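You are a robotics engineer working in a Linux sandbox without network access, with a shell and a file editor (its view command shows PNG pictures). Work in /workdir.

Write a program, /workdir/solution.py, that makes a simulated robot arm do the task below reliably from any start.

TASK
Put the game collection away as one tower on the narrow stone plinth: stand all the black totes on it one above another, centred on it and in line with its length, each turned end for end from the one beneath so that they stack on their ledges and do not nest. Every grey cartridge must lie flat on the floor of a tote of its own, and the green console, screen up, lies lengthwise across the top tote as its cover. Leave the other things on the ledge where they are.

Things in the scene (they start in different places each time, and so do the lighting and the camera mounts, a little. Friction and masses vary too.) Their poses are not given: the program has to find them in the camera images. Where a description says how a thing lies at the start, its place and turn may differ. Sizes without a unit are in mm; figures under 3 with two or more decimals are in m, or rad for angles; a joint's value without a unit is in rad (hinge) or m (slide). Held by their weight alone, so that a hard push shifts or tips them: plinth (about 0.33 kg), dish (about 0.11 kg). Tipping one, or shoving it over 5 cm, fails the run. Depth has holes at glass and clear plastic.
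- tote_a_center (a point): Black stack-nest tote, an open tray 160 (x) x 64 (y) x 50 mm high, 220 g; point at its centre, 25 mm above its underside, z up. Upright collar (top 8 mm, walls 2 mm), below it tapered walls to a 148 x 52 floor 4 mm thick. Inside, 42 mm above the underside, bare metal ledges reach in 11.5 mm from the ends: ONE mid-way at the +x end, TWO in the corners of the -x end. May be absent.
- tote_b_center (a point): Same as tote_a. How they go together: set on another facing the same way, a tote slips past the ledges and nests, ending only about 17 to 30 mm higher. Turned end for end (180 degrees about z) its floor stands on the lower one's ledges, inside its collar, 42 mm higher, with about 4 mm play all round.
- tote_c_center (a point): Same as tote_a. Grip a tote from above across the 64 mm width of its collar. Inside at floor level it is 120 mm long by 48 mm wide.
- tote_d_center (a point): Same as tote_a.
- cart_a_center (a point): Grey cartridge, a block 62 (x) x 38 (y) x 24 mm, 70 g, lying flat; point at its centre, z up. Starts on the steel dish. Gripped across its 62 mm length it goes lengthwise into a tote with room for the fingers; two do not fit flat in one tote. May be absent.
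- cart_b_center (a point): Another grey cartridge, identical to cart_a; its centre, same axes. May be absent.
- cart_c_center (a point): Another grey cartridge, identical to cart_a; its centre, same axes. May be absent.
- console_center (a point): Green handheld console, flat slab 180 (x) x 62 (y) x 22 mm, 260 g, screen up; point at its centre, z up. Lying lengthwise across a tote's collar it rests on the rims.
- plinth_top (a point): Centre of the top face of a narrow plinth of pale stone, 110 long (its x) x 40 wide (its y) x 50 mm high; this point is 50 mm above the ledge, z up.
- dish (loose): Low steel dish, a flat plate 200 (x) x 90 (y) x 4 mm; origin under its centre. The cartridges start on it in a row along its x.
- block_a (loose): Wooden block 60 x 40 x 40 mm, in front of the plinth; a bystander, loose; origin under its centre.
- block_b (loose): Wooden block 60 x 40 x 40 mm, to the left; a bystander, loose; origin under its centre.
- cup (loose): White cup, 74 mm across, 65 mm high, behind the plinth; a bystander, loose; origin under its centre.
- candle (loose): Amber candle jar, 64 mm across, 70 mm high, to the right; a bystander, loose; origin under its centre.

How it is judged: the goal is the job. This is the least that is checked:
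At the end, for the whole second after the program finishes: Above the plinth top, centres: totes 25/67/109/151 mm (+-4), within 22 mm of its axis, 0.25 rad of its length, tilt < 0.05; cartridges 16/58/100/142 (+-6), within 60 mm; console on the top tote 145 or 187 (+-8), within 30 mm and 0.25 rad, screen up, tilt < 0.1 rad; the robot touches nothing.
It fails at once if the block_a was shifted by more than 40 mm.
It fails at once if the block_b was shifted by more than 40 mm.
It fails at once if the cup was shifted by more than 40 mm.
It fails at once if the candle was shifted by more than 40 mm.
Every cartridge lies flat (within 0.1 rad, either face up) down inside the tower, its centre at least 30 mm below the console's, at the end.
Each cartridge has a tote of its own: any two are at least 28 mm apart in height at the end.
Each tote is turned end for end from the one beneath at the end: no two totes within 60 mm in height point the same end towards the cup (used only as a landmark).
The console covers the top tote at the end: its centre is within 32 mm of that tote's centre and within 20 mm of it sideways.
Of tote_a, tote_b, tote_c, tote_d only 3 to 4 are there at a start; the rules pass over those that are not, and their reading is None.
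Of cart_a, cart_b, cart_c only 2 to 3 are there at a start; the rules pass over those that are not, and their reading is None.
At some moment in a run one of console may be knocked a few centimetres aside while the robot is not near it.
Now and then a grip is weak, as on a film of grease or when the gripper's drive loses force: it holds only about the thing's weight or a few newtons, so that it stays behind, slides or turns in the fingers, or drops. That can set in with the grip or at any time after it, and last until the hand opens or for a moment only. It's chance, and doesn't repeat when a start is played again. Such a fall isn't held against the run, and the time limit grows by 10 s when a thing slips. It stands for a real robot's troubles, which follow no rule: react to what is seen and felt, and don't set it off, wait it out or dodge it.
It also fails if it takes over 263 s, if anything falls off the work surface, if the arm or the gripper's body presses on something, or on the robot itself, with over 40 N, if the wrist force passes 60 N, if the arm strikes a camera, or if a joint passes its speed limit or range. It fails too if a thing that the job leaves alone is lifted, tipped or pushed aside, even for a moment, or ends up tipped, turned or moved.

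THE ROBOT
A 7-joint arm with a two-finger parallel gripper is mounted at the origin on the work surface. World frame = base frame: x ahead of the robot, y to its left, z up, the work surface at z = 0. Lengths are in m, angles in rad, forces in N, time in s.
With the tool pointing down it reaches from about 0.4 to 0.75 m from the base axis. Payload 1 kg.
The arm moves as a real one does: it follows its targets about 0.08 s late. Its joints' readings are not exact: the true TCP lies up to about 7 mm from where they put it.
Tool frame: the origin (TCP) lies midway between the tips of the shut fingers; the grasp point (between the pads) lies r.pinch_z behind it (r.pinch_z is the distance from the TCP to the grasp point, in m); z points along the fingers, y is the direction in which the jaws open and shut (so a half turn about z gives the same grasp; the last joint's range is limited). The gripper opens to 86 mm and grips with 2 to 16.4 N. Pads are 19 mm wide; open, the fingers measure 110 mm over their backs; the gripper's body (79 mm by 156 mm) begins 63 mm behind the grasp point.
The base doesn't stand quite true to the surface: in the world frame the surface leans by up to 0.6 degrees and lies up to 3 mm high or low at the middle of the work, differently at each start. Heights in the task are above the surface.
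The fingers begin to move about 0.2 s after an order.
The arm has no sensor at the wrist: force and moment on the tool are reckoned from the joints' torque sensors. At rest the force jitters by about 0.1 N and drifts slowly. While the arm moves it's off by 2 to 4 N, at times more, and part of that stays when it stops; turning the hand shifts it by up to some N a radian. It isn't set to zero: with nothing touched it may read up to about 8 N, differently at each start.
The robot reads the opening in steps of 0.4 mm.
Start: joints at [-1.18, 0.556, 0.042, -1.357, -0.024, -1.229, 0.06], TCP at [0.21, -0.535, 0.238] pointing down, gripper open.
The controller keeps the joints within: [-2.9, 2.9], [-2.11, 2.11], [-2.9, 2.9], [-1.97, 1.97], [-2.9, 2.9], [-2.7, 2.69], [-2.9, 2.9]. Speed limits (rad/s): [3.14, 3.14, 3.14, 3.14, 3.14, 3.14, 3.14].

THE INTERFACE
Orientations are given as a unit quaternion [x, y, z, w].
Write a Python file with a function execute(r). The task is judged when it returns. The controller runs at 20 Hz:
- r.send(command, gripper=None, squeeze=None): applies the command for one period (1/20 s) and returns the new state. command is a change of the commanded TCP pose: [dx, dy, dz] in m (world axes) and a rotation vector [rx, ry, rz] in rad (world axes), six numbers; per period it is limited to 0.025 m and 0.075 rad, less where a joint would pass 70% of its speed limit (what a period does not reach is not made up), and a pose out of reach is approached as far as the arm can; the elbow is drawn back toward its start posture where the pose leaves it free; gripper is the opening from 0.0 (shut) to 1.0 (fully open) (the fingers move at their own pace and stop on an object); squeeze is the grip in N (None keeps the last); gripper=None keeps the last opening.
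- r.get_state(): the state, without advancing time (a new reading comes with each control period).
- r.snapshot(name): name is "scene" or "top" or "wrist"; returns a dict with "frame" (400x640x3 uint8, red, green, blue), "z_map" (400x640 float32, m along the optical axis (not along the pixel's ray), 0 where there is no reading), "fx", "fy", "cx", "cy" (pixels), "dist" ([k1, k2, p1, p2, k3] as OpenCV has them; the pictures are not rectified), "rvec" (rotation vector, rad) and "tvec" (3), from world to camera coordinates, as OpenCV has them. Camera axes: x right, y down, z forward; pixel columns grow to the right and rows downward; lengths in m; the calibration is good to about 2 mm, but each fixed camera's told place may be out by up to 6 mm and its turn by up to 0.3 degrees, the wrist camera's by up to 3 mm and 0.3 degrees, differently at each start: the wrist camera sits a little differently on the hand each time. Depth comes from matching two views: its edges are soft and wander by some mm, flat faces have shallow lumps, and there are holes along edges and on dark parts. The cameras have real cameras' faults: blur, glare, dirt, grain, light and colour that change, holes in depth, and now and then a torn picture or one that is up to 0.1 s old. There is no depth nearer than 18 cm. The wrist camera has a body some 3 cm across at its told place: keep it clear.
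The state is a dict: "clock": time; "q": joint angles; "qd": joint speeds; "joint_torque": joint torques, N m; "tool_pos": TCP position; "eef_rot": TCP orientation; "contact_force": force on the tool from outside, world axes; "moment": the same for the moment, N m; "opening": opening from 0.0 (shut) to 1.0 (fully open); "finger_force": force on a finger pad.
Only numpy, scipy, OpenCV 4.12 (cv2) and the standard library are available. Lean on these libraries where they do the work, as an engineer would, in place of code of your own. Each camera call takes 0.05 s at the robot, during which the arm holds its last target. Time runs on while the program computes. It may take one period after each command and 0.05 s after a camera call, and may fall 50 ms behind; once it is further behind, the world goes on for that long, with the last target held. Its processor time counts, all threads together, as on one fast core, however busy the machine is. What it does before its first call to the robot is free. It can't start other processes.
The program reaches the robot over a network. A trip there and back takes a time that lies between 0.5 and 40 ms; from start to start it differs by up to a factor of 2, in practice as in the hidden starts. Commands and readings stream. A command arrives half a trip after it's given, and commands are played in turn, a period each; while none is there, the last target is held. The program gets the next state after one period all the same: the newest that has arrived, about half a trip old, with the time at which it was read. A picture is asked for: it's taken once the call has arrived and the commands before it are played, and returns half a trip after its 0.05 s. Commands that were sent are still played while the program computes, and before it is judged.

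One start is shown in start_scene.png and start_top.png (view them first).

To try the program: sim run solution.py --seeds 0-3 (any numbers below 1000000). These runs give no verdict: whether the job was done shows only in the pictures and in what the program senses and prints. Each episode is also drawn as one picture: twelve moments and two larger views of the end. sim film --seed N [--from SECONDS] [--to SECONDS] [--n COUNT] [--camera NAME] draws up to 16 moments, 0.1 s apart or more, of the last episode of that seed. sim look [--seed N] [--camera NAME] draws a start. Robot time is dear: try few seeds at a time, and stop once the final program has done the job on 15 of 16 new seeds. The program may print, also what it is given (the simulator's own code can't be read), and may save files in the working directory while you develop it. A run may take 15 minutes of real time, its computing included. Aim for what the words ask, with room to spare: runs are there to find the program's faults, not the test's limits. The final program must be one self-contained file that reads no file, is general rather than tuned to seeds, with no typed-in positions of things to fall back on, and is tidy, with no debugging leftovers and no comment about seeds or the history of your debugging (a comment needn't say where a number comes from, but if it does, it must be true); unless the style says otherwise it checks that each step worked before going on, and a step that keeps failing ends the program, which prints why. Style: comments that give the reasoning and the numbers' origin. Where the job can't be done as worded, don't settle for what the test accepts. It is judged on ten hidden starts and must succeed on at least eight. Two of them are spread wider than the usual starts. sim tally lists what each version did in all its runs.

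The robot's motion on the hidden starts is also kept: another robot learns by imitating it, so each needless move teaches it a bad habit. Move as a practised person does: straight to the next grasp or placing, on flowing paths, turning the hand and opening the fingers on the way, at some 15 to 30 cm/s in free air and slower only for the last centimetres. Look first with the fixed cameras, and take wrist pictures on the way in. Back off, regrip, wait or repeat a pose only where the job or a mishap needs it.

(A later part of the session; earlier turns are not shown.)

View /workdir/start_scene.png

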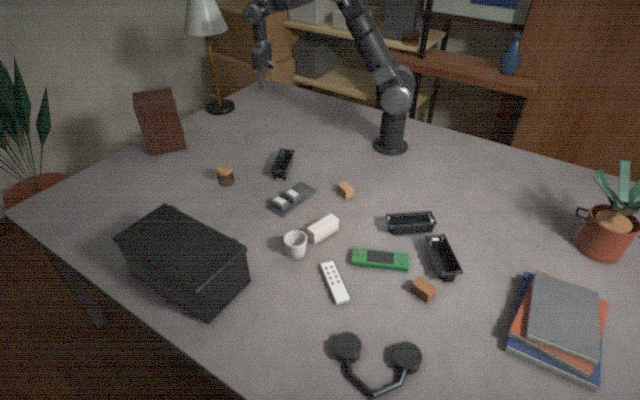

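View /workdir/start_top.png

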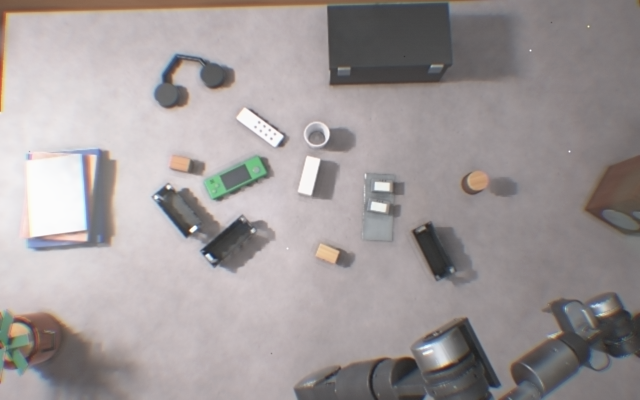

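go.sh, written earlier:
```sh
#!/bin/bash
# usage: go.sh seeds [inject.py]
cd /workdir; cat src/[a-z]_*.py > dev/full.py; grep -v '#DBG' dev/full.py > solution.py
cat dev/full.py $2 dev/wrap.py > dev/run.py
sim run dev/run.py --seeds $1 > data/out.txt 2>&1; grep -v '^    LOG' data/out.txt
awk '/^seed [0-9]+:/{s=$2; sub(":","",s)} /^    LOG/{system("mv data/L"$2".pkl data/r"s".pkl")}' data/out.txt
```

```bash
cd /workdir; python3 - <<'E'
import sys; sys.path.insert(0,'dev'); from ed import sub
def between(f,a,b,new):
    f='/workdir/src/'+f; s=open(f).read(); i=s.index(a); j=s.index(b,i) if b else len(s)
    open(f,'w').write(s[:i]+new+s[j:])
open('dev/ed.py','a').write('''
def between(f,a,b,new):
    f='/workdir/src/'+f; s=open(f).read(); i=s.index(a); j=s.index(b,i) if b else len(s)
    open(f,'w').write(s[:i]+new+s[j:])
''')
# ---- arm
between('d_arm.py','''        order = self.targets[-1] + self.trim''','''    def correct''','''        # Kept within the controller's limits, as it does not make up what it cuts off.
        move = self.targets[-1] + self.trim - self.sent
        order = self.sent + move / max(1, np.linalg.norm(move[:3]) / 0.02, np.linalg.norm(move[3:]) / 0.072)
        turn = (turn_of(order) * turn_of(self.sent).inv()).as_rotvec()
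        self.state = self.r.send(np.r_[order[:3] - self.sent[:3], turn],
                                 gripper=self.gripper, squeeze=SQUEEZE)
        self.sent = order
        self.places.append(self.state["tool_pos"])
        self.forces.append(self.state["contact_force"])
        self.correct()
        if np.linalg.norm(self.push()) > 18:    # well short of the 40 N that fails
            self.halt()
            self.forces.extend([self.forces[-1]] * len(self.forces))
            raise Mishap("the hand ran into something")
        if self.held_width and self.opening < self.held_width - 0.006:
            self.held_width = None
            # Sink no further: the shut fingers would land on what they dropped.
            self.brake()
            if self.targets[-1][2] < self.targets[0][2]:
                self.recent.extend([np.r_[p[:2], self.state["tool_pos"][2], p[3:]] for p in self.recent])
            raise Dropped("it slipped out of the fingers")

''')
sub('d_arm.py','''    def close_on(self, width):
        """Shut the fingers; True if they stopped on something of that width."""''','''    def close_on(self, width, tolerance):
        """Shut the fingers; True if they stopped on something of that width."""''',
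'''        if abs(self.opening - width) < 0.004:
            self.held_width = width''','''        if abs(self.opening - width) < tolerance:
            self.held_width = min(width, self.opening)''')
sub('e_hand.py','''    fallen: bool = False        # it may lie askew, and its pose is rough
''','''    fallen: bool = False        # it may lie askew, and its pose is rough
    tries: int = 0              # attempts at getting it out of an awkward place
''')
# ---- survey
sub('c_survey.py','''        uv = top.project(np.dstack''','''        self.points = points[ok & (arm == 0)]

        uv = top.project(np.dstack''','''        self.hidden = sample(arm, uv) > 0
        self.heights = np.where(self.hidden, 0, sample(heights, uv)).astype(np.float32)''','''        self.heights = np.where(sample(arm, uv) > 0, 0, sample(heights, uv)).astype(np.float32)''')
# ---- readers
between('f_read.py','def right_way_round','def contents','''def confirmed(view, fit):
    """The fitted tote's pose with x towards its single ledge, if depth bears the fit out."""
    local = in_frame_of(view, fit.pose)
    half, tops = np.array(SIZE["tote"][:2]) / 2, []
    for axis, sign in itertools.product((0, 1), (1, -1)):
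        wall = ((np.abs(sign * local[:, axis] - half[axis] + 0.003) < 0.005)
                & (np.abs(local[:, 1 - axis]) < half[1 - axis] - 0.006))
        if wall.sum() > 15:
            tops.append(np.percentile(local[wall, 2], 90))
    # Every wall with readings must reach the rim, or at least the ledges, and no higher.
    if not all(-COLLAR - 0.003 < top < 0.005 for top in tops):
        return None
    ledges = ledge_pattern(view, view.shine(), fit.pose, pose()[None])[0]
    if fit.support < (0.4 if len(tops) >= 3 else 0.65) or abs(ledges) < 0.15:
        return None
    return fit.pose if ledges > 0 else end_for_end(fit.pose)


def read_tote(view, guess, height=SIZE["tote"][2], reach=0.021):
    """A tote that stands level with its rim `height` above the table."""
    table = view.table()
    if table is None:
        return None
    return confirmed(view, fit_rim(view, on_plane(table, guess, height), reach,
                                   (0.005, 0.005, 0.0015, 0.05, 0.005, 0.002)))


def read_fallen_tote(view, guess):
    """A tote that is open side up, but may lean on something or lie on top of it."""
    p = read_tote(view, guess, reach=0.03) if guess[2] < 0.075 else None
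    # Its floor, or the top of a cartridge on that, gives the plane that the rim is parallel to.
    for x, y in ((0, 0), (0.042, 0), (-0.042, 0), (0, 0.018), (0, -0.018)):
        if p is not None:
            break
        face = flat_face(view, compose(guess * (1, 1, 1, 1, 0, 0), pose(x, y)),
                         (guess[2] - 0.09, guess[2] + 0.01))
        if face is None or tilt(face.pose) > 0.9 or face.width < 0.02:
            continue
        normal = matrix(face.pose)[:3, 2]
        plane = np.r_[-normal[:2], normal @ face.pose[:3]] / normal[2]
        depth = SIZE["tote"][2] - TOTE_FLOOR
        for rise in sorted((depth, depth - SIZE["cartridge"][2]), reverse=face.length > 0.07):
            p = confirmed(view, fit_rim(view, on_plane(plane, guess, rise / normal[2]), 0.033,
                                        (0.005, 0.005, 0.002, 0.05, 0.02, 0.015)))
            if p is not None:
                break
    return p


def in_frame_of(view, p):
    points, ok = view.cloud(2)
    return apply(np.linalg.inv(matrix(p)), points[ok & (view.hidden[::2, ::2] == 0)])


''')
sub('f_read.py','''def read_held(view, kind, guess):''','''def read_held(view, kind, guess, least=0.5):''','''    if fit.support < 0.75:''','''    if fit.support < 0.8:''','''        fit = max(fit, outline.refine(outline.fine(p, near), sigma), key=lambda f: f.support)
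    return fit.pose if fit.support >= 0.5 else None''','''        slipped = outline.refine(outline.fine(p, near), sigma)
        fit = slipped if slipped.support > fit.support + 0.08 else fit
    return fit.pose if fit.support >= least else None''')
# ---- world
sub('g_world.py','''        self.tower = []         # stacked totes; their poses have x along the plinth's
''','''        self.tower = []
        self.tower_known = True     # False after a mishap near it
''','''        """Pose of the surface that the next thing goes onto."""
        return (self.tower[-1].pose if self.tower else self.plinth).copy()
''','''        """Pose of the surface that the next thing goes onto, with x along the plinth's."""
        return np.r_[self.outward(self.tower[-1].pose if self.tower else self.plinth)[:4], self.plinth[4:]]

    def way_of(self, p):
        """0 if a thing's x points like the plinth's, 1 if against it."""
        return int(abs(wrap(p[3] - self.plinth[3])) > np.pi / 2)

    def outward(self, p):
        p = end_for_end(p) if self.way_of(p) else p.copy()
        p[3] = facing(p, p[3])
        return p

    def over_tower(self, thing):
        return (outside_by(self.plinth, "tote", body(thing.kind, thing.pose)).min() < 0
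                and thing.pose[2] > self.top()[2] + 0.005)
''','''        if totes == 0 or thing.pose[2] > rim + 0.01:''','''        if totes == 0 or self.over_tower(thing):''')
between('g_world.py','    def stray',None,'''    def stray(self, points, table, thing):
        """Rough pose of a lost thing, from the points that stand higher than they should."""
        heights = np.zeros(GRID_RADIUS.shape, np.float32)
        np.maximum.at(heights, cells(points), points[:, 2] - level(table, points))
        expected = self.skyline(0.012, thing)
        if thing.kind == "cartridge":
            for tote in self.totes + self.tower[-1:]:
                inside = outside_by(tote.pose, "tote", GRID) < -0.015
                inside &= np.linalg.norm(GRID - tote.pose[:2], axis=2) < 0.055      # short of the ledges
                floor = tote.pose[2] - level(self.ground, tote.pose) - SIZE["tote"][2] + TOTE_FLOOR
                expected[inside] = floor + tote.loaded * SIZE["cartridge"][2]
        extra = (heights > expected + 0.011).astype(np.uint8)
        options = rings(extra) if thing.kind == "tote" else lumps(extra, thing.kind)
        if not options:
            return None
        _, p = min(options, key=lambda option: option[0] + apart(option[1], thing.pose))
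        own = (outside_by(p, thing.kind, GRID) < 0) & (extra > 0)
        p[2] = level(self.ground, p) + np.percentile(heights[own], 92)
        return p


def rings(mask):
    """(Misfit, pose) of the best tote-shaped ring in a map, in a list that is empty if none."""
    offsets = span(0.104, CELL)
    xy = np.stack(np.meshgrid(offsets, offsets, indexing="ij"), -1)
    mask, scores = cv2.dilate(mask, np.ones((2, 2))).astype(np.float32), []
    for angle in ANGLES:
        out = outside_by(pose(yaw=angle), "tote", xy)
        wall, around = np.abs(out + 0.003) < 0.004, np.abs(out - 0.012) < 0.004
        scores.append(cv2.filter2D(mask, -1, wall / wall.sum() - 0.6 * around / around.sum()))
    scores = np.array(scores)
    k, i, j = np.unravel_index(scores.argmax(), scores.shape)
    return [(1 - scores.max(), pose(*GRID[i, j], yaw=ANGLES[k]))] if scores.max() > 0.55 else []


def lumps(mask, kind):
    """(Misfit, pose) of each patch in a map that is about the size of a thing."""
    mask = cv2.morphologyEx(cv2.morphologyEx(mask, cv2.MORPH_CLOSE, np.ones((2, 2))),
                            cv2.MORPH_OPEN, np.ones((3, 3)))
    count, labels = cv2.connectedComponents(mask)
    options = []
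    for label in range(1, count):
        p, length, width = rectangle(GRID[labels == label])
        misfit = np.abs(np.log(np.array([length + CELL, width + CELL]) / SIZE[kind][:2])).sum()
        if misfit < 1.1:
            options.append((misfit / 2, p))
    return options


''')
sub('a_base.py','''def fit_plane(''','''def rectangle(xy):
    """Pose, length and width of the smallest rectangle around some points."""
    centre, sides, degrees = cv2.minAreaRect((xy[:, :2] * 1000).astype(np.float32))
    yaw = np.radians(degrees + 90 * (sides[0] < sides[1]))
    return pose(*np.array(centre) / 1000, yaw=yaw), max(sides) / 1000, min(sides) / 1000


def fit_plane(''')
between('b_view.py','''    (u, v), (length, width), degrees''',None,'''    p, length, width = rectangle(local)
    turn = lean * Rotation.from_euler("z", p[3])
    return Face(np.r_[lean.apply([*p[:2], local[:, 2].mean()]), turn.as_euler("ZYX")], length, width)


''')
# ---- robot
sub('h_robot.py','''        view.hidden[370:] = 1
''','''        if self.thing and self.thing.kind == "cartridge":
            view.hide(apply(hand, body("cartridge", self.held) * 1.1))
        view.hidden[370:] = 1
''','''    def inspect(self, thing, hand, opening):''','''    def inspect(self, thing, hand):''','''        self.come_in(look, 0.027, opening=opening)''','''        self.come_in(look, 0.027, opening=GRIP[thing.kind].width + 2 * FINGER_ROOM)''',
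'''        if best[3] < 0.4 * TOWER_ROOM:
            raise Mishap(f"the {thing.kind} is too close to the tower")
        return best[1:3]''','''        return best[1:3] if best[3] > 0.4 * TOWER_ROOM else (best[1], -np.inf)''','''        Returns the hand's pose and the room beside each pad.''','''        Returns the hand's pose and the room beside each pad, negative if it does not fit.''')
between('h_robot.py','    def any_grasp','''        # The pads have centred''','''    def any_grasp(self, view, thing):
        """For a thing that lies awkwardly: hand pose, room beside each pad, and width.

        The jaws are set square to a pair of its faces, however it is tilted.
        """
        m, size = matrix(thing.pose), np.array(SIZE[thing.kind])
        centre = m[:3, 3] - m[:3, 2] * size[2] / 2
        points = self.neighbours(view, thing)
        points = points[np.linalg.norm(points - centre, axis=1) < 0.2]
        best = {}
        for axis, flip, lean in itertools.product(
                (0, 1, 2) if thing.kind == "cartridge" else (1,), (1, -1), (0, 0.35, -0.35, 0.7, -0.7)):
            jaw = flip * m[:3, axis]
            if abs(jaw[2]) > 0.72:
                continue
            turn = pose(yaw=np.arctan2(-jaw[0], jaw[1]), roll=np.arcsin(jaw[2]))
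            turn = matrix(turn) @ matrix(pose(pitch=lean))
            for shift, depth in itertools.product(span(0.3 * size[0], 0.15 * size[0]), (0.018, 0.011)):
                # Where the line of approach through this point leaves the thing's box.
                start, up = m[:3, :3].T @ turn[:3, 0] * shift, m[:3, :3].T @ turn[:3, 2]
                if (np.abs(start) > size / 2 - 0.006).any():
                    continue
                top = ((size / 2 - np.sign(up) * start) / np.maximum(np.abs(up), 1e-6)).min()
                turn[:3, 3] = centre + turn[:3, 0] * shift + turn[:3, 2] * (top - depth)
                hand = pose_of(turn)
                hand[3] = facing(hand, hand[3])
                local = apply(np.linalg.inv(turn), points)
                under_body = (np.abs(local[:, :2]) < (0.045, 0.083)).all(1) & (local[:, 2] > BODY_ABOVE_TCP - 0.006)
                gap = min(self.world.tower_gap(thing, hand), TOWER_ROOM)
                if under_body.sum() > 4 or gap < 0.4 * TOWER_ROOM:
                    continue
                room = finger_room(points, hand, size[axis])
                # A tote must not be held so far askew that it cannot be set down level.
                askew = np.arccos(np.clip(up[2], -1, 1)) * (thing.kind != "cartridge")
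                cost = (0.0007 * effort(self.arm.goal, hand) + 0.005 * tilt(hand) + 0.012 * askew
                        + 0.15 * abs(shift) - room - 0.4 * depth - gap)
                if askew < 0.8 and cost < best.get(axis, (np.inf,))[0]:
                    best[axis] = cost, hand, room, size[axis]
        if not best:
            raise Mishap(f"the hand cannot get at the {thing.kind}")
        # If one pair of faces has failed, the next best gets its turn.
        options = sorted(best.values(), key=lambda option: option[0])
        options = [option for option in options if option[0] < options[0][0] + 0.008]
        thing.tries += 1
        return options[(thing.tries - 1) % len(options)][1:]

    def grip(self, thing, hand, room, width, awkward=False):
        """Go down from the looking pose, close the fingers and begin to lift."""
        arm, depth = self.arm, GRIP[thing.kind].depth
        arm.open_to(width + 2 * max(room, 0.004))
        if abs(wrap(hand[3] - arm.goal[3])) < 0.4:      # never a full turn for a small correction
            hand[3] = arm.goal[3] + wrap(hand[3] - arm.goal[3])
        # Be in line 3 cm before the fingertips reach the thing's top: the filter cuts the corner.
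        lined_up = compose(hand, pose(z=depth + 0.03))
        if np.abs(hand - arm.goal)[3:].max() > 0.4:
            self.travel(lined_up)
        elif self.world.tower_gap(thing, hand) < 0.025:
            arm.line(np.r_[hand[:2], arm.goal[2] - 0.005, hand[3:]], 0.13)
        arm.line(lined_up, 0.15)
        arm.line(compose(hand, pose(z=depth + 0.008)), 0.08 if awkward else 0.15)
        arm.line(hand, 0.04 if awkward else 0.075)
        # The fingers take 0.2 s to start, so they are ordered while the arm still settles.
        back = matrix(hand)[:3, 2]
        if arm.run(lambda: arm.push() @ back > 6 and arm.measured()[2] < lined_up[2] + 0.01, settle=4):
            arm.halt()
            # Stopped with the pads well on the thing, it can be taken as it is.
            if (arm.measured() - hand)[:3] @ back > 0.005:
                raise Mishap(f"a finger met something beside the {thing.kind}")
        if not arm.close_on(width, 0.012 if awkward else 0.004):
            raise Mishap(f"the fingers missed the {thing.kind}")
''')
sub('h_robot.py','''        arm.rise_to(hand[2] + 0.012, 0.1)
''','''        arm.line(compose(hand, pose(z=0.03 if awkward else 0.012)), 0.1)
''','''0.04 if entry < 0.02 else 0.09)''','''0.04 if entry < 0.02 else 0.065)''',
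'''        turned = thing.kind == "tote" and self.way == 1
        thing.pose = on_plane(self.world.ground, pose(*thing.pose[:2], yaw=hand[3] + self.held[3] + np.pi * turned),
                              SIZE[thing.kind][2])
        thing.fallen = thing.kind == "cartridge"
''','''        thing.pose = on_plane(self.world.ground, thing.pose, SIZE[thing.kind][2])
        thing.fallen = thing.kind == "cartridge"    # which face came up is yet to be seen
''','''        self.thing.pose, self.thing.fallen = compose(self.arm.measured(), self.held), False
''','''        self.thing.pose, self.thing.fallen = self.held_pose(self.arm.measured()), False
''','''        if thing.kind != "cartridge" and held[0, 0] < 0:
            held = held @ matrix(pose(yaw=np.pi))   # while it is held, its x is the hand's
''','''        self.reversed = thing.kind != "cartridge" and held[0, 0] < 0
        if self.reversed:
            held = held @ matrix(pose(yaw=np.pi))
''','''        self.thing = self.held = None   # what is in the hand, and its pose in the hand's frame
''','''        self.thing = self.held = None   # what is in the hand, and its pose in the hand's frame
        self.reversed = False           # `held` has x along the hand's; is the thing's own against it?
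''','''    def hand_for(self, target):''','''    def held_pose(self, hand):
        return compose(compose(hand, self.held), pose(yaw=np.pi * self.reversed))

    def hand_for(self, target):''','''        if felt and short > early:
            raise Mishap(f"the {self.thing.kind} caught {short * 1000:.0f} mm above its seat")''','''        return not (felt and short > early)''',
'''        It is in line from `entry` above its seat; bearing more than `early` above it is a jam.''','''        It is in line from `entry` above its seat. False if it bears more than `early` above that.''')
# ---- job
sub('i_job.py','''        self.way = None         # which of grasps() the tote in the hand was taken with
        self.next_way = None    # which one the next tote needs; the first is free
''','','''                 for first in ((self.next_way,) if world.tower else (0, 1))]''','''                 for first in ((1 - world.way_of(world.tower[-1].pose),) if world.tower else (0, 1))]''')
between('i_job.py','''        # What has fallen may lie''','''        if world.cartridges:
            return self.load''','''        # What lies on the tower comes off it first, unless it has fallen into its place.
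        for thing in world.totes + [world.console]:
            if thing.fallen and world.over_tower(thing):
                return partial(self.move_aside, thing)
        if not world.tower_known and not any(world.over_tower(c) for c in world.cartridges):
            return self.check_tower
''')
between('i_job.py','    def pick(','    def check_contents','''    def pick(self, thing, way):
        """Measure a tote or the console on the way in and take it; False if that is not called for."""
        world = self.world
        self.busy_with = thing
        view = self.inspect(thing, world.clear_grasp(thing, way, reach=0.06)[0])
        if thing.kind == "console" and not screen_is_up(view, thing.pose):
            raise GiveUp("the console lies on its screen")
        on_tower = world.over_tower(thing)
        awkward = on_tower or tilt(thing.pose) > 0.12
        if thing.kind == "console" and on_tower and self.accept_as_cover(view):
            return False
        if thing.kind == "tote" and on_tower and self.holds_what_it_should(view, thing):
            if self.accept_on_tower(thing):
                return False
        if thing.kind == "tote" and not awkward and not self.holds_what_it_should(view, thing):
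            self.spill(view, thing)
            return False
        if not awkward and abs(wrap(grasps(thing)[way][3] - view.hand[3])) > np.pi / 2:
            thing.fallen = False
            return False    # its ends were mistaken, so another grasp or order may be better
        hand, room = self.usual_grasp(view, thing, way)
        if awkward or room < -0.004:
            world.tower_known &= not on_tower
            self.grip(thing, *self.any_grasp(view, thing), awkward=True)
            self.put_aside()
            return False
        self.grip(thing, hand, room, GRIP[thing.kind].width)
        return True

''')
between('i_job.py','    def check_contents','    def load_tote','''    @staticmethod
    def holds_what_it_should(view, tote):
        inside = contents(view, tote.pose)
        print("   contents", tote.loaded, inside and (compose(inverse(tote.pose), inside[0])[:3].round(4), inside[1]))  #DBG
        return not tote.loaded or (inside is not None and inside[1])

    def spill(self, view, tote):
        """A fall has left the tote's cartridge askew or thrown it out: it is loose again."""
        print("mishap: a cartridge no longer lies flat in its tote")
        inside = contents(view, tote.pose)
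        tote.loaded = tote.fallen = False
        cartridge = Thing("cartridge", (inside[0] if inside else tote.pose).copy(), fallen=True)
        self.world.cartridges.append(cartridge)
        if inside is None:
            self.locate(cartridge)

''')
sub('i_job.py','''        view = self.inspect(cartridge, grasps(cartridge)[way], width + 2 * FINGER_ROOM)''','''        view = self.inspect(cartridge, grasps(cartridge)[way])''',
'''        if tilt(cartridge.pose) > 0.25 or (cartridge.fallen and room < 0.003):
            self.grip(cartridge, *self.any_grasp(view, cartridge))''','''        if tilt(cartridge.pose) > 0.2 or room < (0.003 if cartridge.fallen else -0.004):
            self.grip(cartridge, *self.any_grasp(view, cartridge), awkward=True)''',
'''        # Stay back far enough for the camera to see the whole rim past the cartridge.
        self.come_in(compose(pose(*tote.pose[:3], yaw), pose(x=-0.028, z=0.058)), 0.025)
        self.busy_with = tote
        tote.pose, _ = self.observe("the tote", lambda v: read_tote(v, tote.pose))
''','''        # Right above the tote the camera still sees its far side and its ends past the cartridge.
        self.come_in(compose(pose(*tote.pose[:3], yaw), pose(x=-0.004, z=0.04)), 0.022, 0.06)
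        self.busy_with = tote
        tote.pose, _ = self.observe("the tote", lambda v: read_tote(v, tote.pose))
        tote.fallen = False
''','''        self.set_down(hand, depth, early=0.02)
''','''        if not self.set_down(hand, depth, early=0.02):
            raise Mishap("the cartridge caught on the way into the tote")
''','''                if not tote.loaded:
''','''                cost += 20 * (tote.fallen and tilt(tote.pose) > 0.1)
                if not tote.loaded:
''')
between('i_job.py','    def put_on_tower','    def cover','''    def put_on_tower(self, rise, entry):
        """Carry the held thing over the tower, see how it sits in the hand, and lower it."""
        kind, target = self.thing.kind, self.world.top() + pose(z=rise)
        self.come_in(self.hand_for(target) + pose(z=entry + 0.02), 0.014, 0.045)
        before = body(kind, self.held)
        self.update_held()
        if abs(self.held[4]) > 0.45:
            raise Mishap(f"the {kind} has swung round in the fingers")
        if np.abs(body(kind, self.held) - before)[:, 2].max() > 0.008:
            self.arm.brake()    # it hangs lower than planned: level it before going down
            self.arm.line(self.hand_for(target) + pose(z=entry + 0.02), 0.1)
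        # On the rim a tote would bear 8 mm early; the plinth's height is known less well.
        if not self.set_down(self.hand_for(target), entry, early=0.005 if entry > 0.004 else 0.008):
            # It has either jammed, or slid down in the fingers onto its seat.
            self.update_held()
            seat = compose(inverse(target), compose(self.arm.measured(), self.held))
            if abs(seat[2]) > 0.004 or abs(seat[4]) > 0.035:
                raise Mishap(f"the {kind} caught above its seat")
        self.release(0.011)

    def update_held(self):
        kind = self.thing.kind
        try:
            held, _ = self.observe(f"the {kind} in the hand",
                                   lambda v: read_held(v, kind, self.held), in_hand_frame=True)
            print(f"   held {self.held.round(4)} -> {held.round(4)}")  #DBG
            self.held = held
        except NotSeen as reason:
            print(f"{reason}; going by touch")

    def stack_tote(self, tote, way):
        if not self.pick(tote, way):
            return
        if self.world.tower:
            self.put_on_tower(TOTE_STEP, COLLAR)
        else:
            self.put_on_tower(SIZE["tote"][2], 0.002)
        tote.fallen = True      # until it is seen to stand well
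        # Seen from just where it was seen in the hand, so that the errors are the same.
        left_at = self.world.outward(tote.pose)
        self.held, view = self.observe("the tote on the tower", lambda v: read_held(
            v, "tote", compose(inverse(v.hand), left_at), least=0.65), in_hand_frame=True)
        tote.pose = self.held_pose(view.hand)
        if not self.accept_on_tower(tote):
            raise Mishap("the tote does not stand well on the tower")

    def accept_on_tower(self, tote):
        """Add a tote to the tower if it is seated: perched on the rim it would be 8 mm high."""
        world = self.world
        off = compose(inverse(world.top()), world.outward(tote.pose))
        off[2] -= TOTE_STEP if world.tower else SIZE["tote"][2]
        print(f"   tower off {(off*1e3).round(1)}")  #DBG
        nests = world.tower and world.way_of(tote.pose) == world.way_of(world.tower[-1].pose)
        if nests or (np.abs(off) > (0.007, 0.006, 0.005, 0.08, 0.05, 0.06)).any():
            return False
        tote.fallen, world.tower_known = False, True
        world.totes.remove(tote)
        world.tower.append(tote)
        return True

''')
between('i_job.py','''        xy, sides, degrees = cv2.min''','    def move_aside','''        p, *sides = rectangle(green)
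        # Any other size means that the arm hides a part; the wrist camera will have to find it.
        if np.abs(np.subtract(sides, SIZE["console"][:2])).max() < 0.014:
            print("   console moved", (p - near)[:2].round(3))  #DBG
            world.console.pose = on_plane(world.ground, p + pose(*world.shift), SIZE["console"][2])

''')
between('i_job.py','    def move_aside','def execute','''    def move_aside(self, thing):
        if self.pick(thing, self.choose_way(thing, None)):
            print(f"moving the {thing.kind} away from the tower")
            self.put_aside()

    # ------------------------------------------------------------ after a mishap

    def recover(self, mishap):
        """Get the hand free and empty, and find again whatever may have moved."""
        arm, world, thing = self.arm, self.world, self.thing or self.busy_with
        arm.brake()
        arm.touching = False
        if thing is None:
            return
        if self.thing and arm.held_width:
            world.tower_known &= apart(arm.goal, world.plinth) > 0.05
            self.put_aside()
            if self.busy_with is not thing:
                self.locate(self.busy_with)
            return
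        dropped, self.thing = self.thing is not None, None
        if dropped:
            falling = self.held_pose(arm.measured())
            arm.open_to(GRIP[thing.kind].width + 2 * FINGER_ROOM)
            thing.fallen = True
            if apart(falling, thing.pose) < 0.012 and falling[2] < thing.pose[2] + 0.05:
                return      # it stayed behind; the next try begins with a fresh look anyway
            thing.pose = on_plane(world.ground, falling, SIZE[thing.kind][2])
        elif arm.gripper == 0:
            arm.let_go(min(arm.opening + 2 * FINGER_ROOM, MAX_OPENING))
        if dropped or isinstance(mishap, NotSeen):
            self.locate(thing)
        else:
            # Out the way it came in; it may have nudged the thing.
            arm.line(compose(arm.goal, pose(z=0.03)), 0.1)
            thing.fallen = True

    def locate(self, thing):
        """Find a lost thing, with the wrist camera or else with the arm out of the top camera's way."""
        world, arm = self.world, self.arm
        self.busy_with, thing.fallen = thing, True
        by_tower = apart(thing.pose, world.plinth) < 0.17
        height = max(0.25, by_tower * (world.top()[2] + 0.14))
        xy = thing.pose[:2] * min(0.66 / np.hypot(*thing.pose[:2]), 1)
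        self.come_in(compose(pose(*xy, height, facing(xy, arm.goal[3])), pose(x=-0.02)), 0.0)
        arm.run(lambda: abs(arm.targets[0][2] - height) < 0.002, settle=12)
        view = self.look()
        points, ok = view.cloud()
        table = view.table()
        found = world.stray(points[ok], world.ground if table is None else table, thing)
        if found is None:
            side = np.copysign(1.1, thing.pose[1])
            self.come_in(pose(0.52 * np.cos(side), 0.52 * np.sin(side), 0.25, side), 0.0)
            survey, view = self.survey(), None
            found = world.stray(survey.points + (*world.shift, 0), survey.plane, thing)
        print("   located", thing.kind, found)  #DBG
        if found is None:
            raise NotSeen(f"the {thing.kind} is nowhere to be seen")
        thing.pose = found
        if thing.kind == "tote" and view:   # which end is which decides how the hand must come in
            exact = read_thing(view, thing)
            thing.pose = found if exact is None else exact
        # A cartridge is too light to shift the tower.
        if thing.kind != "cartridge" and (by_tower or apart(found, world.plinth) < 0.17):
            world.tower_known = False

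    def check_tower(self):
        """Measure the tower again after a knock; a top tote that is out of place comes off."""
        world = self.world
        top, self.busy_with = world.top(), None
        self.come_in(compose(hand_over(top, top[3], LOOK_HEIGHT), pose(x=-0.02)), 0.02,
                     opening=MAX_OPENING)
        if not world.tower:
            seen, _ = self.observe("the plinth", lambda v: read_block(v, "plinth", top))
            world.plinth, world.tower_known = world.outward(seen), True
            return self.arm.brake()
        tote = world.tower[-1]
        try:
            height = top[2] - level(world.ground, top)
            tote.pose, _ = self.observe("the tower", lambda v: read_tote(v, tote.pose, height, 0.036))
            off = compose(inverse(world.plinth), world.outward(tote.pose))
            print("   tower now", (off * 1e3).round(1))  #DBG
            # The plinth's edge is 20 mm from its middle; keep the weight well inside that.
            world.tower_known = bool((np.abs(off[[0, 1, 3]]) < (0.013, 0.010, 0.12)).all())
        except NotSeen as reason:
            print(reason)
        self.arm.brake()
        if not world.tower_known:
            tote.fallen = True
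            world.totes.append(world.tower.pop())


''')
sub('i_job.py','''        if thing.kind == "tote" and on_tower and self.holds_what_it_should(view, thing):
            if self.accept_on_tower(thing):
                return False
''','''        if (thing.kind == "tote" and on_tower and self.holds_what_it_should(view, thing)
                and self.accept_on_tower(thing)):
            return False
''','''        if nests or (np.abs(off) > (0.007, 0.006, 0.005, 0.08, 0.05, 0.06)).any():
            return False
''','''        if (nests or not world.centred(tote.pose)
                or (np.abs(off) > (0.007, 0.006, 0.005, 0.08, 0.05, 0.06)).any()):
            return False
''','''            off = compose(inverse(world.plinth), world.outward(tote.pose))
            print("   tower now", (off * 1e3).round(1))  #DBG
            # The plinth's edge is 20 mm from its middle; keep the weight well inside that.
            world.tower_known = bool((np.abs(off[[0, 1, 3]]) < (0.013, 0.010, 0.12)).all())
''','''            print("   tower now", (compose(inverse(world.plinth), world.outward(tote.pose)) * 1e3).round(1))  #DBG
            world.tower_known = world.centred(tote.pose, 0.8)
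''')
sub('g_world.py','''    def over_tower''','''    def centred(self, p, share=1.0):
        """Whether a tote's weight lies well inside the plinth, whose edge is 20 mm from its middle."""
        off = self.outward(p) - self.plinth
        along, across = compose(pose(yaw=-self.plinth[3]), off)[:2]
        return bool((np.abs([along, across, off[3]]) < share * np.array([0.016, 0.012, 0.15])).all())

    def over_tower''')
E
python3 - <<'E'
s=open('/workdir/src/i_job.py').read()
s=s.replace("world.centred(tote.pose, 0.8)","world.centred(tote.pose)"); open('/workdir/src/i_job.py','w').write(s)
s=open('/workdir/src/g_world.py').read()
s=s.replace("def centred(self, p, share=1.0)","def centred(self, p)").replace("share * np.array([0.016, 0.012, 0.15])","(0.014, 0.010, 0.13)"); open('/workdir/src/g_world.py','w').write(s)
E
sed -i 's/ D{rim_in_depth(v,q)}//' dev/ev.py; cat src/[a-z]_*.py > dev/full.py; python3 dev/ev.py 8 9 10 11 13 | grep -e None; python3 -m pyflakes dev/full.py 2>&1 | head
sed -i 's/<.6 and S\[.n.\]<7/<.45 and S["n"]<4/' dev/inj.py; dev/go.sh 34-37 dev/inj.py | grep -v -e 'down f' -e '  held' -e contents
```

```text
8 27 C 0.90  [ 0.6  1.2 14.8 -1.2 19.9] s0.89 14ms | [-0.1 -0.0  0.8] 0.89 | None 0.00
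9 15 H 1.00  [ 3.9  0.5 15.5 -1.3  1.4] s0.73 41ms | None 0.50 | [-0.5 -2.6  6.9] 0.80
9 27 C 0.95  [ 0.1 -1.1 16.3 -2.4 14.1] s0.90 14ms | [-0.1  0.2 -0.2] 0.56 | None 0.00
10 16 H 0.88  [  0.6   2.1  16.6  -2.2 -33.3] s0.88 43ms | None 0.25 | [ 0.3 -0.4 -1.6] 1.00
10 26 C 0.90  | None 0.00 | None 0.00
11 22 C 0.80  [ 0.9 -0.8 14.4 -0.0  9.1] s0.90 13ms | [0.0 0.2 1.8] 0.60 | None 0.00
seed 34: ran (50.77 s, 0.83 s of it while the program computed)
  peaks (forces smoothed over 0.04 s; joint_speed as a share of its limit): {'wrist_N': 12.27, 'joint_speed': 0.52}
  printed:
    [  0.0] found 3 totes and 2 cartridges
    [  8.2] INJECT cartridge [ 0.44  -0.403  0.099] tower dist 0.541
    [  8.6] mishap: it slipped out of the fingers
    [  9.6]    located cartridge [ 0.42123563 -0.41540121  0.02531445  2.64224595  0.          0.        ]
    [ 24.0] INJECT tote [0.469 0.137 0.105] tower dist 0.003
    [ 24.9]    tower off [-4.4 -0.4  2.3  9.  14.3  0.4]
    [ 33.8]    tower off [-1.6 -0.1 -0.4 -1.7  7.3 -0.2]
    [ 41.0]    tower off [-2.4 -0.4 -1.  -0.6 -7.9  0.2]
    [ 41.0]    console moved [0.001 0.002]
    [ 49.1]    console off [-1.1  0.5 -0.1  4.7  2.3 -4.3]
    [ 49.1] the tower is complete
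seed 35: ran (84.83 s, 1.11 s of it while the program computed)
  peaks (forces smoothed over 0.04 s; joint_speed as a share of its limit): {'wrist_N': 7.61, 'joint_speed': 0.46}
  printed:
    [  0.0] found 4 totes and 2 cartridges
    [  8.4] mishap: the wrist camera does not find the tote
    [ 12.0]    located tote [ 0.492      -0.264       0.04561977  2.0943951   0.          0.        ]
    [ 22.3] mishap: it slipped out of the fingers
    [ 25.7] INJECT cartridge [ 0.645 -0.263  0.088] tower dist 0.301
    [ 26.2] mishap: it slipped out of the fingers
    [ 27.2]    located cartridge [ 0.58278046 -0.37097559  0.02236468  3.03093551  0.          0.        ]
    [ 31.3] INJECT cartridge [ 0.557 -0.443  0.094] tower dist 0.459
    [ 31.8] mishap: it slipped out of the fingers
    [ 32.9]    located cartridge [ 0.568      -0.434       0.03942716  3.14159265  0.          0.        ]
    [ 37.8] INJECT cartridge [ 0.371 -0.398  0.059] tower dist 0.441
    [ 38.2] mishap: it slipped out of the fingers
    [ 39.4]    located cartridge [ 0.39348782 -0.4133902   0.02232597  0.11065722  0.          0.        ]
    [ 53.5]    tower off [ -0.2   0.8  -1.8   2.8   3.4 -20.7]
    [ 60.8]    tower off [ -0.3   0.7  -0.2  -0.1  -3.4 -20.2]
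    [ 68.2]    tower off [ -0.7   0.    0.2   1.1  -0.6 -19.8]
    [ 75.7]    tower off [ -0.1   0.5  -1.    0.1 -14.3 -20.1]
    [ 75.7]    console moved [-0.001 -0.002]
    [ 81.4] INJECT console [0.53  0.025 0.264] tower dist 0.01
    [ 81.9] mishap: it slipped out of the fingers
    [ 82.7]    located console [0.52758905 0.01709588 0.24842348 0.35877068 0.         0.        ]
    [ 83.1]    console off [-0.1  2.   1.9 -5.4 -0.1 -7.7]
    [ 83.1] the tower is complete
seed 36: ran (73.93 s, 0.91 s of it while the program computed)
  peaks (forces smoothed over 0.04 s; joint_speed as a share of its limit): {'wrist_N': 17.76, 'joint_speed': 0.47}
  printed:
    [  0.0] found 4 totes and 3 cartridges
    [  9.3] INJECT cartridge [ 0.489 -0.101  0.058] tower dist 0.156
    [  9.7] mishap: it slipped out of the fingers
    [  9.8] mishap: the hand ran into something
    [ 10.1] mishap: the hand ran into something
    [ 16.8] INJECT cartridge [ 0.518 -0.482  0.07 ] tower dist 0.538
    [ 17.3] mishap: it slipped out of the fingers
    [ 18.7]    located cartridge [ 0.52662073 -0.47744836  0.03159701  0.4048918   0.          0.        ]
    [ 23.5] mishap: it slipped out of the fingers
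    [ 28.2] INJECT cartridge [0.41  0.166 0.115] tower dist 0.126
    [ 28.6] mishap: it slipped out of the fingers
    [ 29.6]    located cartridge [0.40329233 0.19726154 0.03127924 2.62244648 0.         0.        ]
    [ 36.8]    tower off [-0.5 -0.5 -2.3 -2.2  5.  -3.4]
    [ 42.9]    tower off [-0.2  0.3  0.8  1.  -8.2 -2.7]
    [ 50.3]    tower off [-0.6 -0.6 -0.6 -2.3 -7.2 -2.5]
    [ 59.0]    tower off [ 0.2 -0.1 -0.  -1.  -5.6 -2.7]
    [ 59.0]    console moved [ 0.05  -0.017]
    [ 63.5] INJECT console [0.685 0.207 0.147] tower dist 0.267
    [ 64.0] mishap: it slipped out of the fingers
    [ 64.6]    located console [0.67036981 0.21050565 0.02321825 0.74194729 0.         0.        ]
    [ 72.3]    console off [  0.2   0.8   1.8 -11.1   0.8  -7.1]
    [ 72.3] the tower is complete
seed 37: ran (204.64 s, 1.67 s of it while the program computed)
  peaks (forces smoothed over 0.04 s; joint_speed as a share of its limit): {'wrist_N': 12.97, 'joint_speed': 0.42}
  printed:
    [  0.0] found 4 totes and 3 cartridges
    [ 32.0] INJECT tote [ 0.512 -0.154  0.117] tower dist 0.208
    [ 32.5] mishap: it slipped out of the fingers
    [ 33.6]    located tote [ 0.548      -0.076       0.06899134  3.01069296  0.          0.        ]
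    [ 40.8] INJECT tote [ 0.492 -0.398  0.049] tower dist 0.449
    [ 46.3] INJECT tote [0.578 0.04  0.106] tower dist 0.003
    [ 46.9] mishap: the tote caught above its seat
    [ 59.8]    tower off [-0.2 -1.5 -0.9  0.4 -7.6  7.6]
    [ 65.4] INJECT tote [0.576 0.039 0.16 ] tower dist 0.004
    [ 66.0] mishap: it slipped out of the fingers
    [ 66.8]    located tote [0.58       0.044      0.13742253 0.13089969 0.         0.        ]
    [ 67.4]    tower off [ -4.7  -1.1  -0.8 -11.5  -2.9  -0.5]
    [ 74.5]    tower off [-0.9 -1.   2.  -0.1 11.6  8.8]
    [ 82.1]    tower off [-0.3 -2.1  1.7 -2.  38.4  8.7]
    [ 82.1]    console moved [-0.    -0.003]
    [ 90.4]    console off [-0.6  0.7  2.   3.2 55.9 -0.2]
    [ 90.4] mishap: the console does not lie well on the tower
    [ 91.5]    console off [-1.   1.1  2.   2.3 56.3 -2.3]
    [100.4]    tower now [ -7.4  -5.6 180.1 -15.9   7.3   1.9]
    [100.4]    console moved [0.002 0.018]
    [108.7]    console off [-0.3 -0.   0.  -1.6 56.4 -0.1]
    [108.7] mishap: the console does not lie well on the tower
    [109.7]    console off [ -0.3   0.3  -0.  -13.4  56.7  -1.5]
    [118.7]    tower now [ -7.1  -5.5 180.1 -13.6   4.7   2.1]
    [118.7]    console moved [0.002 0.018]
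    [127.0]    console off [ 0.2  0.1 -0.  -0.2 56.3 -1. ]
    [127.0] mishap: the console does not lie well on the tower
    [128.0]    console off [-0.2 -0.3 -0.   1.9 56.1 -1.1]
    [136.8]    tower now [ -7.   -5.3 180.5 -11.    1.9   2.2]
    [136.8]    console moved [0.002 0.016]
    [145.2]    console off [ 0.1  0.2 -0.4 -0.9 55.6  0.3]
    [145.2] mishap: the console does not lie well on the tower
    [146.2]    console off [-0.6  0.1 -0.4 -0.4 56.5 -0.2]
    [155.0]    tower now [ -7.2  -5.3 180.  -13.8   2.1   2.5]
    [155.0]    console moved [0.002 0.016]
    [163.4]    console off [-0.   0.5  0.  -7.  55.1 -0.7]
    [163.4] mishap: the console does not lie well on the tower
    [164.3]    console off [-0.4  0.6  0.  -7.4 56.8 -3. ]
    [173.1]    tower now [ -7.2  -5.3 180.1 -15.3   4.2   2.1]
    [173.1]    console moved [0.002 0.016]
    [181.4]    console off [  0.8   0.5  -0.  -10.4  55.3  -0.6]
    [181.4] mishap: the console does not lie well on the tower
    [182.4]    console off [ 0.3  0.2 -0.   0.7 57.  -1.3]
    [191.3]    tower now [ -7.   -5.3 180.1 -13.9   3.1   2.3]
    [191.3]    console moved [0.002 0.018]
    [195.4] mishap: it slipped out of the fingers
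    [202.6]    console off [ -1.    0.7  -0.    3.  -56.3  -1.2]
    [202.6] mishap: the console does not lie well on the tower
    [202.6] stopped: a step keeps failing: the console does not lie well on the tower
seed 34 drawn, picture: /workdir/pics/film_31_34.png
seed 35 drawn, picture: /workdir/pics/film_31_35.png
seed 36 drawn, picture: /workdir/pics/film_31_36.png
seed 37 drawn, picture: /workdir/pics/film_31_37.png
4 run
```

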